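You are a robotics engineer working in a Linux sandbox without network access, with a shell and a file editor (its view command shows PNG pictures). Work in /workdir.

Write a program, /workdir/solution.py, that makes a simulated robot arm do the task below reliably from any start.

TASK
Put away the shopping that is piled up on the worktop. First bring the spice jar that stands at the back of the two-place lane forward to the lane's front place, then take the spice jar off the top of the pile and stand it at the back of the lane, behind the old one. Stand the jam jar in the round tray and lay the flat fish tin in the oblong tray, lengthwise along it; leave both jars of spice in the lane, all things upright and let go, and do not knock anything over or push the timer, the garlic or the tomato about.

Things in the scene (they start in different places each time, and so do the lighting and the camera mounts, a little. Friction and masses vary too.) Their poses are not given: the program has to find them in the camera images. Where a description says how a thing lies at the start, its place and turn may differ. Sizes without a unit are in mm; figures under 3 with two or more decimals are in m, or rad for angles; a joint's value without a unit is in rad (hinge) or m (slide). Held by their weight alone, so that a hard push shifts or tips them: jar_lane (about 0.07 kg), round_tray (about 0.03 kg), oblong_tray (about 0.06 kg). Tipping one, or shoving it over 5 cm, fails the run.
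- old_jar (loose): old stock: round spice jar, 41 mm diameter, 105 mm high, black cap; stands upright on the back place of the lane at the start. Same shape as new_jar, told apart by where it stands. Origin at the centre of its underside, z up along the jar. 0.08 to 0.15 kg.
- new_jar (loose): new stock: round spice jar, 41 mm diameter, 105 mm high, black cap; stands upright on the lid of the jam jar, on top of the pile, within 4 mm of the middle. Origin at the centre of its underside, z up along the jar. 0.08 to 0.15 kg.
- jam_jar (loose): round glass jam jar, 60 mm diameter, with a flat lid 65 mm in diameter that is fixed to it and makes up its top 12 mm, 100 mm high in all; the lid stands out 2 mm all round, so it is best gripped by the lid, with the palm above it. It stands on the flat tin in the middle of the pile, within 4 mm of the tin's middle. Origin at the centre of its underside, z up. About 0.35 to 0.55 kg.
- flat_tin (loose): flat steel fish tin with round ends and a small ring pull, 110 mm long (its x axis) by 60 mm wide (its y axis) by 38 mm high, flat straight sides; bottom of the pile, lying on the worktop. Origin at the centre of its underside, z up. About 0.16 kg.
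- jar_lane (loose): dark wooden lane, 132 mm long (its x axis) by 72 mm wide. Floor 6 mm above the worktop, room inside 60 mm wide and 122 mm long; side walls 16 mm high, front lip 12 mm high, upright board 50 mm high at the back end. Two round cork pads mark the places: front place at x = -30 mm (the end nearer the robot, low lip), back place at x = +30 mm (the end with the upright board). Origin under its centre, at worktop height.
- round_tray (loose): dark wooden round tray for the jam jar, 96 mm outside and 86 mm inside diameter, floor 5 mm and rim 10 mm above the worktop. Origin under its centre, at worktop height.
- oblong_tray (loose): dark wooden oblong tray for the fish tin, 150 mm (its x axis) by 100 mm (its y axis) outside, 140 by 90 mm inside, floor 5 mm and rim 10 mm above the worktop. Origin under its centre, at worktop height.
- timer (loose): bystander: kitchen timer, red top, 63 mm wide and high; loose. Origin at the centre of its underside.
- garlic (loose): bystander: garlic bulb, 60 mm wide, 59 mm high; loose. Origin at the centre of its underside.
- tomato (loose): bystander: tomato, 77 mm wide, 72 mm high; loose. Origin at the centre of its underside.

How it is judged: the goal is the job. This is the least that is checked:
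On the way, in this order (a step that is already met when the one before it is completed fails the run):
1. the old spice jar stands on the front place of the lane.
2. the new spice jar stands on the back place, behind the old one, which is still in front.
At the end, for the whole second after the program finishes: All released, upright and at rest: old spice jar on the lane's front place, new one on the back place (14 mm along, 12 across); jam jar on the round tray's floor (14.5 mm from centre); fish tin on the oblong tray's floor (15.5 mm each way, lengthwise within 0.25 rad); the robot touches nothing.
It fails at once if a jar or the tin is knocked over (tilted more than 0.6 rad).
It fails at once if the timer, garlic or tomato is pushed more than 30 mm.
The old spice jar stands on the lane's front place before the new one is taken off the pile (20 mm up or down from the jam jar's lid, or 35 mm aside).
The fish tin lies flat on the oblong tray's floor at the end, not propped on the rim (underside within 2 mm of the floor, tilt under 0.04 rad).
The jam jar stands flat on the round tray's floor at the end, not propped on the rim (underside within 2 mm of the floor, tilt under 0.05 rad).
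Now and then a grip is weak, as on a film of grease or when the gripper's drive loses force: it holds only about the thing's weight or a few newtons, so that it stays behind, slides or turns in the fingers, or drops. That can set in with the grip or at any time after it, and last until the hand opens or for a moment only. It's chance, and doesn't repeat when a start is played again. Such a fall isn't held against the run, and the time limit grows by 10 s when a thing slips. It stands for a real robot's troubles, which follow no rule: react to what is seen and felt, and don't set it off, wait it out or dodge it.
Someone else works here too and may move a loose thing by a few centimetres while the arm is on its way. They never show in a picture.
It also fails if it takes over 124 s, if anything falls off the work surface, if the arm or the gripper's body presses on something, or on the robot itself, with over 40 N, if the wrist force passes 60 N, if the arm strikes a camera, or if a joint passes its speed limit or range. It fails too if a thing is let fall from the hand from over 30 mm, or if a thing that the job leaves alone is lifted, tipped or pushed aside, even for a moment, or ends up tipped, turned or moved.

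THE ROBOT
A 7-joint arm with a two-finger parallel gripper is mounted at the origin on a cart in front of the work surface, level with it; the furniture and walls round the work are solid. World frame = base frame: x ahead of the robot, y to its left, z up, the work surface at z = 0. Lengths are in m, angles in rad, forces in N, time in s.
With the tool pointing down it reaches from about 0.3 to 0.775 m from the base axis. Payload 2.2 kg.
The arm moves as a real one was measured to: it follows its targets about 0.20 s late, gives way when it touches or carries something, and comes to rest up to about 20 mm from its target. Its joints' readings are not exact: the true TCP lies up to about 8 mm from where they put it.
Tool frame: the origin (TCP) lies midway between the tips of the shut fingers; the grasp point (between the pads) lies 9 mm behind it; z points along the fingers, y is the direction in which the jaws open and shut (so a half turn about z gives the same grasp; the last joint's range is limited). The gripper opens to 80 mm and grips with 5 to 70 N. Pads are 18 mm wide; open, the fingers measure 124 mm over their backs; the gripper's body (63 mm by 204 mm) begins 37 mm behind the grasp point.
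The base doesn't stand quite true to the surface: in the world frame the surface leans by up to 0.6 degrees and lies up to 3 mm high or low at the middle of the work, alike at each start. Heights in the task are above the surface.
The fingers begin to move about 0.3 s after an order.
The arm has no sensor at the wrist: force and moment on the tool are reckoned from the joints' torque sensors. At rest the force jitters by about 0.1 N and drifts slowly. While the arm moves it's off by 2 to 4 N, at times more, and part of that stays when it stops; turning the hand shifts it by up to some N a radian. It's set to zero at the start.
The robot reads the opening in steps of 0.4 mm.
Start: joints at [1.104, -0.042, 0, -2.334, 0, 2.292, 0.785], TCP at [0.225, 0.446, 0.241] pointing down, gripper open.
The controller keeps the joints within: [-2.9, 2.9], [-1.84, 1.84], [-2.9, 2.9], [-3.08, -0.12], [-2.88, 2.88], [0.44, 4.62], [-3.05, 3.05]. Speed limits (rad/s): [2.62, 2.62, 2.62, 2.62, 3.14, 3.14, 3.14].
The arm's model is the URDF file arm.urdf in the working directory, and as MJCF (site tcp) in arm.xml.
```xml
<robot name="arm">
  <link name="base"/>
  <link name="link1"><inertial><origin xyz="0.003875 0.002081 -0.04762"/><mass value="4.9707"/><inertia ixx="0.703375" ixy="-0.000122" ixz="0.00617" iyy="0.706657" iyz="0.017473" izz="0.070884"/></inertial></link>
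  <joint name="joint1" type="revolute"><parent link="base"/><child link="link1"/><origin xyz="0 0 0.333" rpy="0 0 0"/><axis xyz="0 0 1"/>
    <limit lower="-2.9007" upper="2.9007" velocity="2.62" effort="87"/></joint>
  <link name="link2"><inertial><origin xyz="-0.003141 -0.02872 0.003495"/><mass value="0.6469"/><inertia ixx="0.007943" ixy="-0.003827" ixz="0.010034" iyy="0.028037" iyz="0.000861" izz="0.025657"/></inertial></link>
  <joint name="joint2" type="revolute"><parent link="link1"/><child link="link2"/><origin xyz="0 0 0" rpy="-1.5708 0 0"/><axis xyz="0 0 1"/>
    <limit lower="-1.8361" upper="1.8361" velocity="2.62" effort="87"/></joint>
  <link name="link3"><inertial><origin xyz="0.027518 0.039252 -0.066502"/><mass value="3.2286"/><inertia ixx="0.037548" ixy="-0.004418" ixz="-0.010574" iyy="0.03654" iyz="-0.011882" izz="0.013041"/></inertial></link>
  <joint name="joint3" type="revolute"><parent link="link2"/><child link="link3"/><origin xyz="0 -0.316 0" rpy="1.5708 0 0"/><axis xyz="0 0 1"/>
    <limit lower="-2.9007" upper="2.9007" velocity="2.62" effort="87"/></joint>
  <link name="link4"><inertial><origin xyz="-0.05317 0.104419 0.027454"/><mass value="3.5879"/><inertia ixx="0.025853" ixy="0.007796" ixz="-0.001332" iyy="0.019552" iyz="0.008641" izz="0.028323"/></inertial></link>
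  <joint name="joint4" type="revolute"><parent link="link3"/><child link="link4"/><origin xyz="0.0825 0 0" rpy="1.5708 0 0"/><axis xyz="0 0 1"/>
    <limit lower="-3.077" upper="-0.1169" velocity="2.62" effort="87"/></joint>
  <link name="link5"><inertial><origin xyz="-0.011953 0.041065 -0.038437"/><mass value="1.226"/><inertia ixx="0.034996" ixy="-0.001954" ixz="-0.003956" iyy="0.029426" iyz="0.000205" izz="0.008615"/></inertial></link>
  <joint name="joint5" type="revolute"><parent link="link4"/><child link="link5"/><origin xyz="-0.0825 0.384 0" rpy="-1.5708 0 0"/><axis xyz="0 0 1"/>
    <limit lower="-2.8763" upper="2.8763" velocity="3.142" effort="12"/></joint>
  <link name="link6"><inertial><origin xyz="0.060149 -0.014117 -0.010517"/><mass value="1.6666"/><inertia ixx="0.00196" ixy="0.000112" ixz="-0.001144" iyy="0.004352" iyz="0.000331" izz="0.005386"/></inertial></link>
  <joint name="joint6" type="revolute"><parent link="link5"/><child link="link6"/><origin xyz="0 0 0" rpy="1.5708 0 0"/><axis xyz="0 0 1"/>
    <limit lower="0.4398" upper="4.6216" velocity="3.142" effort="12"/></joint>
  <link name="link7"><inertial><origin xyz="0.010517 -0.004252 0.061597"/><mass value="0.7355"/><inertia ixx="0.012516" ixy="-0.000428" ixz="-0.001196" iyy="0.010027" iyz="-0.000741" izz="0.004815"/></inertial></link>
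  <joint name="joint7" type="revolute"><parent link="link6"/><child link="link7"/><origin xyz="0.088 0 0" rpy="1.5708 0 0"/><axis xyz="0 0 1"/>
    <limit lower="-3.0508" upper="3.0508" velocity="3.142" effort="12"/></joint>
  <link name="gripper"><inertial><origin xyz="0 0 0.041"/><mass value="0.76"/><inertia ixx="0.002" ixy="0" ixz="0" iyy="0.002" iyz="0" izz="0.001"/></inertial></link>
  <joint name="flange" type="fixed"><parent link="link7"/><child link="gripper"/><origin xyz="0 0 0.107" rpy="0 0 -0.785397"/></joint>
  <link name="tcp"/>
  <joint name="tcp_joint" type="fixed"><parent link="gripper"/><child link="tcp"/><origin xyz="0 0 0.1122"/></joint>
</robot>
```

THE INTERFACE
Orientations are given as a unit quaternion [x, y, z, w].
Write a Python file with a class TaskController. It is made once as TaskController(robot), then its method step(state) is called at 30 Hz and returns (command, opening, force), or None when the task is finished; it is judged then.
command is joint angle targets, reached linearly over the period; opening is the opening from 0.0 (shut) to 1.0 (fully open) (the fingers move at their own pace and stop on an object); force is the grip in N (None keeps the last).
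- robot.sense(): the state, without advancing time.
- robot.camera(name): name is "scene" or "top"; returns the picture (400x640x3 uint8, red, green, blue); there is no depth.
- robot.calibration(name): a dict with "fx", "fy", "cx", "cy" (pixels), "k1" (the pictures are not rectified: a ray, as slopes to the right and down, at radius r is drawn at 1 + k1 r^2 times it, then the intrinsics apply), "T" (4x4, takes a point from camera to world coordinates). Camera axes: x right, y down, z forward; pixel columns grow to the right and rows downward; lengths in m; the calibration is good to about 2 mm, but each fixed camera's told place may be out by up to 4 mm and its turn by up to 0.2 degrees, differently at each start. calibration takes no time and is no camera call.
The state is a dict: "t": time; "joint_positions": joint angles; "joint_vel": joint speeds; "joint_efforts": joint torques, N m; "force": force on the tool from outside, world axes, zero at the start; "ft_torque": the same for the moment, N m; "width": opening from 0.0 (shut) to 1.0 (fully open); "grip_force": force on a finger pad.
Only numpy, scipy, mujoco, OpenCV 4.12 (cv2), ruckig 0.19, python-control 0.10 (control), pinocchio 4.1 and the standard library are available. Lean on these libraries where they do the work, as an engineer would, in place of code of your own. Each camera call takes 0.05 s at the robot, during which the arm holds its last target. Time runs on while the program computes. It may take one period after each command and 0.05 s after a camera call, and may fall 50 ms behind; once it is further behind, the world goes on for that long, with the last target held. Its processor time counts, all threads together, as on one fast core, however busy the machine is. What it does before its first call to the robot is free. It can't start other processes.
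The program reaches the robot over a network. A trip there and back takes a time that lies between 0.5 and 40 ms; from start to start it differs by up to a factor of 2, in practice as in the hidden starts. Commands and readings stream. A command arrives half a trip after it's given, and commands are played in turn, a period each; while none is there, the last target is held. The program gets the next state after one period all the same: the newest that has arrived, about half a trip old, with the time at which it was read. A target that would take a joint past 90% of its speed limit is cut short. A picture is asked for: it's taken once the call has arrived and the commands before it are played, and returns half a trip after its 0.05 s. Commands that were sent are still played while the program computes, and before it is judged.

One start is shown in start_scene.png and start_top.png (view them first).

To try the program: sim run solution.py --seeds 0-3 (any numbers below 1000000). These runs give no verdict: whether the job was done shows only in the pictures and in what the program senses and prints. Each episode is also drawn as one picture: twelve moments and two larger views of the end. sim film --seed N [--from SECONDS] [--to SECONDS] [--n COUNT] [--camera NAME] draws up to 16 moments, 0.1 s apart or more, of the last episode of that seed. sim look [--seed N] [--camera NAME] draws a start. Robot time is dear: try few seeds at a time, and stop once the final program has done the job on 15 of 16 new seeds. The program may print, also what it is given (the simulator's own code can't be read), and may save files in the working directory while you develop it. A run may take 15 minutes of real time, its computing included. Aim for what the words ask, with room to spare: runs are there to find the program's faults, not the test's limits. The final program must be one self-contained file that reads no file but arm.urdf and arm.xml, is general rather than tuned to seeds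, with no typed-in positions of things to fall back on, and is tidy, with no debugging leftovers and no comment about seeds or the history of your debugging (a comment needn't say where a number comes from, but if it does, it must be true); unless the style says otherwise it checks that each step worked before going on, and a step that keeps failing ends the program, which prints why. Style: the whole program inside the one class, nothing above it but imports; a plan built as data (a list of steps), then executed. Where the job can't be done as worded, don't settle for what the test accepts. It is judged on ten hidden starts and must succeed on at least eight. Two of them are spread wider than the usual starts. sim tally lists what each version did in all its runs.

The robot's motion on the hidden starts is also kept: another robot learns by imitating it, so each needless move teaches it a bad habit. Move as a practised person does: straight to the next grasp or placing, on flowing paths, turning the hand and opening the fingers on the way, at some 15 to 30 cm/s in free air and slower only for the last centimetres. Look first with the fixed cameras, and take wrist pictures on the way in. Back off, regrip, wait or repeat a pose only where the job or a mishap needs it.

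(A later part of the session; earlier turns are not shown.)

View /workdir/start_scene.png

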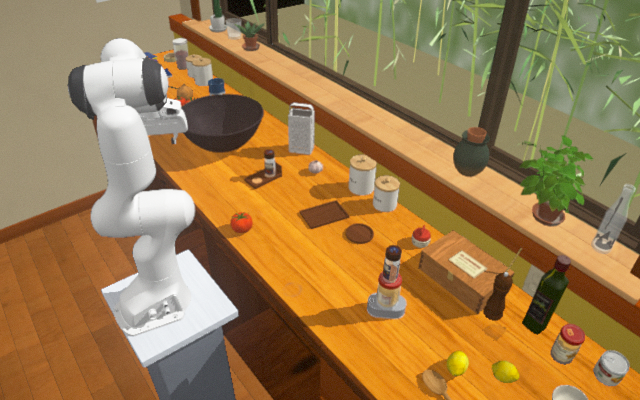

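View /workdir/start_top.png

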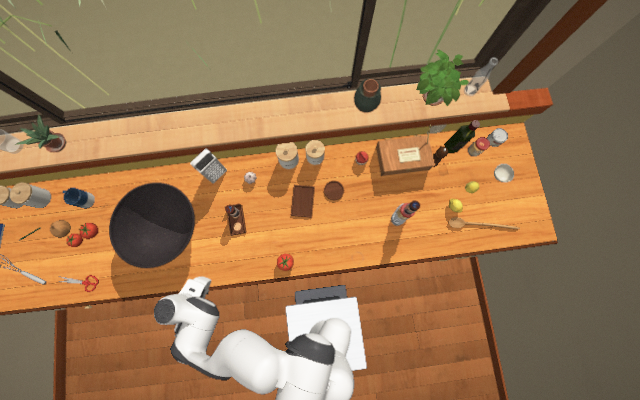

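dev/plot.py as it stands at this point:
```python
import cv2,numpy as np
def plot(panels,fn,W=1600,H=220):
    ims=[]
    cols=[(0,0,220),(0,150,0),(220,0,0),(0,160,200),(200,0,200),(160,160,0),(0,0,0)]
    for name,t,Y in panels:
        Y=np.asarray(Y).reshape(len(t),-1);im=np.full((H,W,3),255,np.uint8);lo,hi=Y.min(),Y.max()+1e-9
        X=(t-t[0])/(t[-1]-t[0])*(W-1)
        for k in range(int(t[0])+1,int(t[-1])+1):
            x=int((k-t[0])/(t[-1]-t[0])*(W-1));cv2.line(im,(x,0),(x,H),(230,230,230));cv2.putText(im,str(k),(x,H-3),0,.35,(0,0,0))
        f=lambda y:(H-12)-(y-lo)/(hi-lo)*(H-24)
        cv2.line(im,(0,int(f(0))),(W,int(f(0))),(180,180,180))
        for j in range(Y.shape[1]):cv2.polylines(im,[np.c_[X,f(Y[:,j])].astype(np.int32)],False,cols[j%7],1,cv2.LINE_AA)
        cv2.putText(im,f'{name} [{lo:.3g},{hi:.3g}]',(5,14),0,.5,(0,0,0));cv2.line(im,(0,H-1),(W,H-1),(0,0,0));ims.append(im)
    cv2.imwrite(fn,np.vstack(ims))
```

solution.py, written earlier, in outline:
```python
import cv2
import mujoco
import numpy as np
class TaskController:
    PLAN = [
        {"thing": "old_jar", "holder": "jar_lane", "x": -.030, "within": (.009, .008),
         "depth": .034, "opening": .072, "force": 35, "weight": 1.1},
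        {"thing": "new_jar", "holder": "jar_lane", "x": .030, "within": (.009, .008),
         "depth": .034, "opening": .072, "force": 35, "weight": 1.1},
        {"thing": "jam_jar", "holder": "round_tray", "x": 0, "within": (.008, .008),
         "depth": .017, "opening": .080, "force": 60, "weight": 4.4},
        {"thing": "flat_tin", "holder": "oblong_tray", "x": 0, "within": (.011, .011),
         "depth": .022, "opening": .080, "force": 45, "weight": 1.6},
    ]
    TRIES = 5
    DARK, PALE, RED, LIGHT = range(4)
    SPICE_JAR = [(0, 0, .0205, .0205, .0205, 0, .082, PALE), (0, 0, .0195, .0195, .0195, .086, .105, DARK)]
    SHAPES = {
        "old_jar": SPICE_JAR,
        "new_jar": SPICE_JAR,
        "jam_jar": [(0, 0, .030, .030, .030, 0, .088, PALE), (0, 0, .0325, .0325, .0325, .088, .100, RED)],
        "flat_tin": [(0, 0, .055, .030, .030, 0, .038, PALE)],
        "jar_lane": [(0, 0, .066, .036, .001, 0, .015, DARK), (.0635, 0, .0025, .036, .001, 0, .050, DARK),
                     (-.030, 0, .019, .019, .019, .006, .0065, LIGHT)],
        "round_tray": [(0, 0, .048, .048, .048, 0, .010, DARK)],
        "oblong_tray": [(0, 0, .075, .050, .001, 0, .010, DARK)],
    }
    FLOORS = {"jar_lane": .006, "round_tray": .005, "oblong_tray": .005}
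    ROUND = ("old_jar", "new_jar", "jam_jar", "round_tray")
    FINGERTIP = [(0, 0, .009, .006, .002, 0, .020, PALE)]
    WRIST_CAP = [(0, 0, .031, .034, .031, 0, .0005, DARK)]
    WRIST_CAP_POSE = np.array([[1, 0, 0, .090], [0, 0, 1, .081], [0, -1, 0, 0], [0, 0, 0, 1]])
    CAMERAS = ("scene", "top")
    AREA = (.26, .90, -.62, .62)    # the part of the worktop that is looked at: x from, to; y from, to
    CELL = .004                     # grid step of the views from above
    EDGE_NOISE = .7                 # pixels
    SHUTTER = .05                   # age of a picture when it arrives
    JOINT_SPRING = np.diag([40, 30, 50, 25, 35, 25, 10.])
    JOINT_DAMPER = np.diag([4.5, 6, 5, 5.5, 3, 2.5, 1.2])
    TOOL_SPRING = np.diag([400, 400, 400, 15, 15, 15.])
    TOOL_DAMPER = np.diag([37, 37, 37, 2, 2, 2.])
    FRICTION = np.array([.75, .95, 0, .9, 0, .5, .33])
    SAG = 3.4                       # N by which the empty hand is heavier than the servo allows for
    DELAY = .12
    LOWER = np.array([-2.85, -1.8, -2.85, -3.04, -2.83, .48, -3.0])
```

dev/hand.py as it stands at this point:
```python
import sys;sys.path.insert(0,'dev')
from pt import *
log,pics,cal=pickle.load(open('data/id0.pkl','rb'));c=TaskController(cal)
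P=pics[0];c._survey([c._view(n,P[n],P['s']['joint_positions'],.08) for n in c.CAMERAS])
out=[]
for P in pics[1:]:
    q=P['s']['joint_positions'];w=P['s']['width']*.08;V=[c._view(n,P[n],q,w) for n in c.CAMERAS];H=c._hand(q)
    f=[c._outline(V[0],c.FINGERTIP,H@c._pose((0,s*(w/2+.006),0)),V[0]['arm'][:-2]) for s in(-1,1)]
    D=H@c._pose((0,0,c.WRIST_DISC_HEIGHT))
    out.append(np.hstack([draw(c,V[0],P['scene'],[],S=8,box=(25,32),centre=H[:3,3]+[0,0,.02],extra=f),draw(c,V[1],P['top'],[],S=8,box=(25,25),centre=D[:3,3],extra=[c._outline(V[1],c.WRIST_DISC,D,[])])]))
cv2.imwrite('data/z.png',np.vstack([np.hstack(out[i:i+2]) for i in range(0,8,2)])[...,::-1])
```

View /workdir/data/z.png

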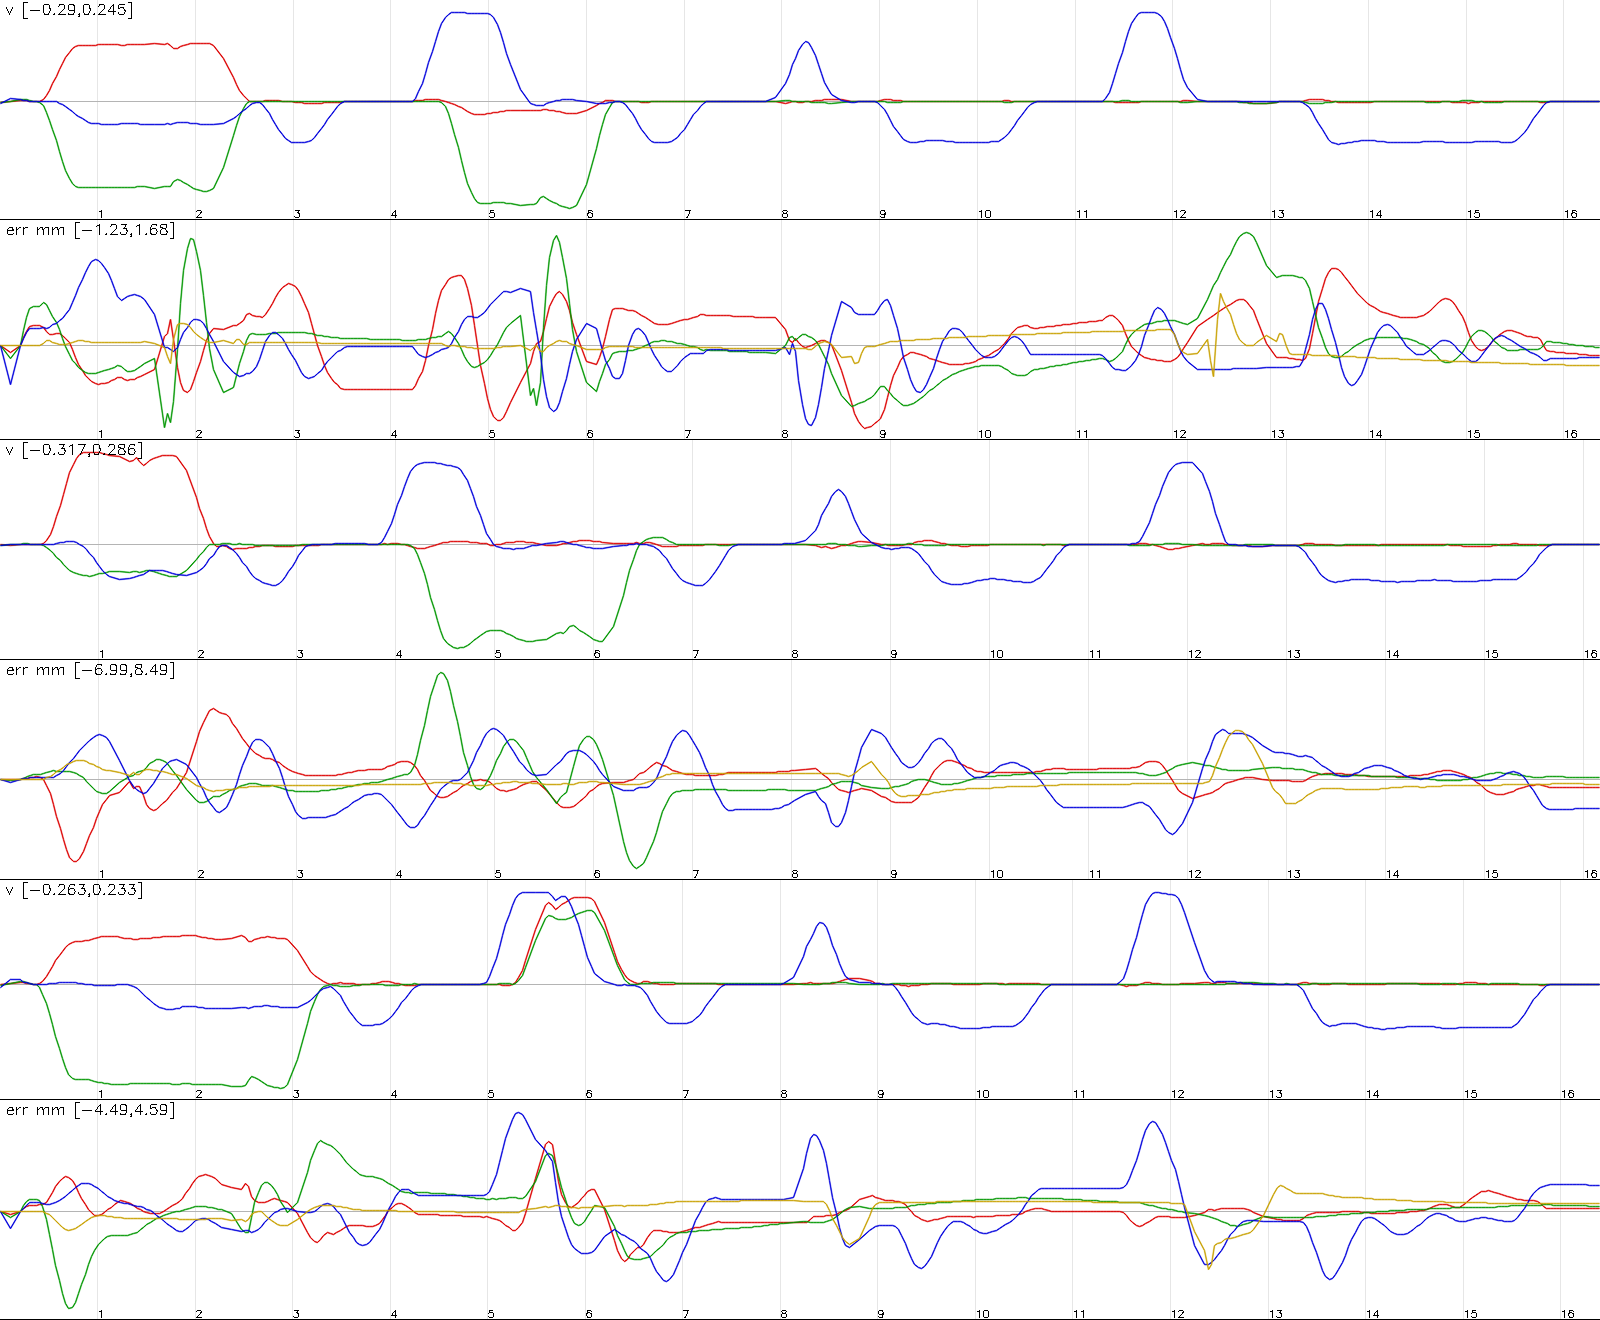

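```bash
cd /workdir; cat > dev/wrap.txt <<'E'


import pickle, os, time
_Base = TaskController
class TaskController(_Base):
    def __init__(self, robot):
        k = len(os.listdir('runs')); self.f = open(f'runs/r{k}.pkl', 'wb'); print('log', k)
        super().__init__(robot)
        self.put('cal', {c: robot.calibration(c) for c in self.CAMERAS})
    def put(self, *a):
        pickle.dump(a, self.f); self.f.flush()
    def _view(self, camera, picture, q, opening):
        self.put('pic', dict(camera=camera, picture=picture, q=q, opening=opening, state=self.state, poses=self.poses, held=self.held, in_hand=self.in_hand, arm_error=self.arm_error, lenses=self.lenses, swell=self.swell, clutter=self.clutter))
        return super()._view(camera, picture, q, opening)
    def _check_hold(self, view):
        r = super()._check_hold(view)
        self.put('note', self.state['t'], f'hold {self.held} {r*1e3:.1f} {np.round(self.in_hand[:3,3]*1e3,1)} {self.in_hand[0,2]:.3f}')
        return r
    def _score(self, views, name, pose):
        r = super()._score(views, name, pose)
        self.put('note', self.state['t'], f'score {name} {r[0]:.2f} {r[1]:.0f} {np.round(pose[:3,3]*1e3,1)} {self._yaw(pose):.2f}')
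        return r
    def step(self, state):
        t = time.process_time()
        o = super().step(state)
        self.put('step', dict(state=self.state, here=self._here(), path=self._path(self.state['t']), cmd=o, cpu=time.process_time()-t, push=self.push, held=self.held))
        return o
E
cat > dev/build.sh <<'E'
cd /workdir; cat dev/p_head.py dev/p_job.py dev/p_move.py dev/p_see.py dev/p_track.py > solution.py; cat solution.py dev/wrap.txt > dev/logged.py
E
cat > dev/an.py <<'E'
import sys,pickle,numpy as np,cv2
sys.path[:0]=['.','dev']
from solution import TaskController as TC
from plot import plot
np.set_printoptions(precision=2,suppress=True,linewidth=190)
def load(k):
    R={'cal':[],'pic':[],'note':[],'step':[]};f=open(f'runs/r{k}.pkl','rb')
    try:
        while 1:a=pickle.load(f);R[a[0]].append(a[1] if len(a)==2 else a[1:])
    except (EOFError,pickle.UnpicklingError):pass
    return R
class Fake:
    def __init__(s,R):s.R=R
    def calibration(s,n):return s.R['cal'][0][n]
    def sense(s):return s.R['step'][0]['state']
def restore(c,P):
    for k in('poses','held','in_hand','arm_error','lenses','swell','clutter','state'):setattr(c,k,P[k])
    return c._view(P['camera'],P['picture'],P['q'],P['opening'])
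def draw(c,v,img,centre,outs,S=4,box=(40,40)):
    u=c._project(v['camera'],centre).round().astype(int);x0,y0=u[0]-box[1],u[1]-box[0]
    pad=cv2.copyMakeBorder(img,200,200,200,200,0)
    im=cv2.resize(pad[y0+200:y0+200+2*box[0],x0+200:x0+200+2*box[1]],None,fx=S,fy=S,interpolation=cv2.INTER_CUBIC)
    for o in outs:
        for p in o['pixels']:
            p=(np.array([p[0]-x0,p[1]%400-y0])+.5)*S-.5;cv2.circle(im,tuple(p.round().astype(int)),1,(0,255,0),-1)
    return im
if __name__=='__main__':
    R=load(sys.argv[1]);mode=sys.argv[2];t0,t1=map(float,sys.argv[3:5]) if len(sys.argv)>3 else (0,999)
    if 'n' in mode:
        for n in R['note']:
            if t0<=n[0]<=t1:print('%.2f'%n[0],n[1])
    if 'p' in mode:
        S=[s for s in R['step'] if t0<=s['state']['t']<=t1];t=np.array([s['state']['t'] for s in S]);H=np.array([s['here'] for s in S]);P=np.array([s['path'] for s in S])
        plot([('z',t,np.c_[H[:,2],P[:,2]]),('v path',t,np.gradient(P[:,:3],t,axis=0)),('err',t,(H-P)*[1e3,1e3,1e3,100]),('push',t,[s['push'][:3]*1e3 for s in S]),('F',t,[s['state']['force'] for s in S]),('gap,grip',t,[[s['state']['width']*80,s['state']['grip_force']] for s in S]),('cpu',t,[min(s['cpu'],.15) for s in S])],'data/z.png',W=1900)
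    if 'i' in mode:
        c=TC(Fake(R));ims=[]
        for P in R['pic']:
            if not t0<=P['state']['t']<=t1 or (P['camera']=='top' and 't' not in mode):continue
            v=restore(c,P);H=c._hand(v['q']);outs=c._marks(v)+[c._outline(v,c.SHAPES[n],p,c._others(v,[n])) for n,p in c.poses.items()]
            if c.held:outs.append(c._outline(v,c.SHAPES[c.held],H@c.in_hand,c._others(v,[])))
            im=draw(c,v,P['picture'],H[:3,3]-[0,0,.04],outs);cv2.putText(im,'%.1f'%P['state']['t'],(3,14),0,.5,(255,255,255),2);ims.append(im)
        while len(ims)%6:ims.append(ims[0]*0)
        cv2.imwrite('data/y.png',np.vstack([np.hstack(ims[i:i+6]) for i in range(0,len(ims),6)])[...,::-1])
E
mkdir -p runs; sh dev/build.sh; sim run dev/logged.py --seeds 10; python dev/an.py 0 npi
```

```text
seed 10: ran (38.57 s, 0.57 s of it while the program computed)
  peaks (forces smoothed over 0.04 s; joint_speed as a share of its limit): {'wrist_N': 9.21, 'joint_speed': 0.26}
  printed:
    log 0
     12.1 s: new_jar: sliding in the fingers, gripping anew
     36.7 s: all put away; off their places by (along, across, mm): old_jar [2.4 3.6], new_jar [2.3 1.4], jam_jar [2.9 0.7], flat_tin [1.2 1.9]
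seed 10 drawn, picture: /workdir/pics/film_18_10.png
1 run
2.23 score jar_lane 0.90 252 [471.5  38.3   0. ] -0.24
2.26 score old_jar 0.73 97 [499.3  31.1   6. ] -0.20
2.92 score jar_lane 0.88 136 [471.8  38.9   0. ] -0.25
2.96 score old_jar 0.82 69 [498.6  30.9   6. ] -0.20
5.26 score old_jar 0.74 50 [502.8  32.   27.5] -0.24
5.26 hold old_jar 0.7 [  1.7   0.3 -68.4] -0.018
5.86 score old_jar 0.75 48 [476.2  34.7  35.5] -0.25
5.86 hold old_jar 0.2 [  0.9   0.4 -67.6] -0.012
5.86 score jar_lane 0.74 142 [471.8  38.6   0. ] -0.26
7.59 score flat_tin 0.89 114 [ 463.2 -358.5    0. ] 1.93
7.62 score oblong_tray 0.90 154 [465.8 356.    0. ] -0.11
7.66 score jar_lane 0.84 108 [471.8  38.6   0. ] -0.26
7.69 score round_tray 0.89 136 [694.1 -79.7   0. ] 0.00
7.72 score old_jar 0.74 36 [444.4  47.4   6. ] -0.26
7.76 score jam_jar 0.69 117 [ 464.1 -355.8   38. ] 0.00
7.79 score new_jar 0.83 123 [ 460.8 -355.6  138. ] 0.00
9.02 score flat_tin 0.89 96 [ 463.3 -358.4    0. ] 1.93
9.05 score jam_jar 0.69 113 [ 464.2 -355.8   38. ] 0.00
9.08 score new_jar 0.84 123 [ 460.8 -355.6  138. ] 0.00
9.72 score flat_tin 0.92 80 [ 463.3 -358.3    0. ] 1.93
9.75 score jam_jar 0.67 71 [ 464.5 -355.4   38. ] 0.00
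9.78 score new_jar 0.85 69 [ 459.5 -356.8  138. ] 0.00
12.08 score new_jar 0.74 51 [ 458.2 -357.   152.6] -0.26
12.08 hold new_jar 5.5 [ -2.4   0.1 -76.9] 0.000
14.25 score new_jar 0.74 36 [ 460.2 -354.9  138. ] -0.26
16.25 score new_jar 0.83 53 [ 459.1 -354.5  163.6] -0.26
16.25 hold new_jar 0.5 [ -0.4   0.2 -67.9] -0.012
17.32 score new_jar 0.82 61 [ 475.2 -196.7  169.5] -0.26
17.32 hold new_jar 0.2 [ -0.4   0.6 -65.5] -0.016
17.32 score jar_lane 0.86 184 [471.7  38.6   0. ] -0.26
17.35 score old_jar 0.73 98 [445.3  48.5   6. ] -0.26
18.02 score new_jar 0.82 58 [493.3  -2.9 143.7] -0.26
18.02 hold new_jar 0.8 [ -1.6   0.7 -66.2] -0.005
18.02 score jar_lane 0.80 126 [472.3  39.2   0. ] -0.26
18.05 score old_jar 0.84 78 [445.   48.3   6. ] -0.26
20.18 score flat_tin 0.89 114 [ 463.2 -358.4    0. ] 1.93
20.21 score oblong_tray 0.90 196 [465.8 356.    0. ] -0.11
20.24 score jar_lane 0.82 95 [472.3  38.8   0. ] -0.27
20.27 score round_tray 0.89 136 [694.1 -79.7   0. ] 0.00
20.31 score old_jar 0.81 78 [445.2  48.3   6. ] -0.26
20.34 score new_jar 0.69 39 [502.2  31.8   6. ] -0.25
20.38 score jam_jar 0.72 142 [ 464.3 -355.5   38. ] 0.00
21.54 score flat_tin 0.89 112 [ 463.1 -358.5    0. ] 1.94
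21.57 score jam_jar 0.72 142 [ 464.3 -355.4   38. ] 0.00
22.24 score flat_tin 0.92 80 [ 463.3 -358.2    0. ] 1.94
22.27 score jam_jar 0.62 68 [ 464.6 -355.6   38. ] 0.00
24.24 score jam_jar 0.66 48 [ 465.5 -355.7   58.8] -0.25
24.24 hold jam_jar 0.2 [ -0.1   0.3 -80.5] -0.006
25.18 score jam_jar 0.73 77 [ 540.7 -260.7   67.3] -0.25
25.18 hold jam_jar 0.4 [  0.    0.  -80.3] 0.003
25.18 score round_tray 0.79 89 [694.2 -79.5   0. ] 0.00
25.88 score jam_jar 0.68 74 [ 662.9 -111.5   45.8] -0.25
25.88 hold jam_jar 0.7 [ -1.9  -0.  -80.3] 0.020
25.88 score round_tray 0.54 74 [695.4 -79.1   0. ] 0.00
25.94 score round_tray 0.54 74 [695.5 -79.    0. ] 0.00
27.77 score flat_tin 0.93 165 [ 463.4 -358.5    0. ] 1.93
27.80 score oblong_tray 0.90 154 [465.8 356.1   0. ] -0.12
27.83 score jar_lane 0.80 106 [472.5  38.6   0. ] -0.25
27.87 score round_tray 0.76 55 [695.4 -79.3   0. ] 0.00
27.90 score jam_jar 0.59 53 [698.1 -76.7   5. ] -0.25
27.93 score old_jar 0.86 78 [445.3  48.    6. ] -0.26
27.97 score new_jar 0.83 76 [502.8  31.7   6. ] -0.25
29.00 score flat_tin 0.93 143 [ 463.4 -358.3    0. ] 1.93
29.70 score flat_tin 0.91 83 [ 463.3 -358.4    0. ] 1.94
31.70 score flat_tin 0.88 37 [ 466.3 -361.2   19.7] -1.20
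31.70 hold flat_tin 0.2 [  1.    0.1 -19.1] 0.006
33.12 score flat_tin 0.86 40 [462.7 -99.3 113.3] -0.80
33.12 hold flat_tin 0.0 [ -1.5   0.2 -15.9] 0.005
33.12 score oblong_tray 0.90 219 [465.6 356.    0. ] -0.11
33.92 score flat_tin 0.88 69 [462.6 124.2 130.8] -0.46
33.92 hold flat_tin 1.8 [ -0.5   0.2 -17.7] -0.009
33.92 score oblong_tray 0.81 171 [465.6 356.2   0. ] -0.11
34.62 score flat_tin 0.82 51 [461.5 316.5  62.3] -0.17
34.62 hold flat_tin 0.9 [ -1.3   0.3 -18.7] -0.001
34.62 score oblong_tray 0.72 104 [465.5 356.6   0. ] -0.12
36.45 score oblong_tray 0.82 87 [465.6 356.7   0. ] -0.12
36.48 score jar_lane 0.87 207 [471.5  38.4   0. ] -0.25
36.52 score round_tray 0.88 101 [694.9 -79.    0. ] 0.00
36.55 score jam_jar 0.73 160 [697.9 -78.3   5. ] -0.25
36.58 score flat_tin 0.72 20 [467.  358.5   5. ] -0.12
36.62 score old_jar 0.74 100 [445.6  48.7   6. ] -0.26
36.65 score new_jar 0.74 101 [503.2  32.    6. ] -0.25
```

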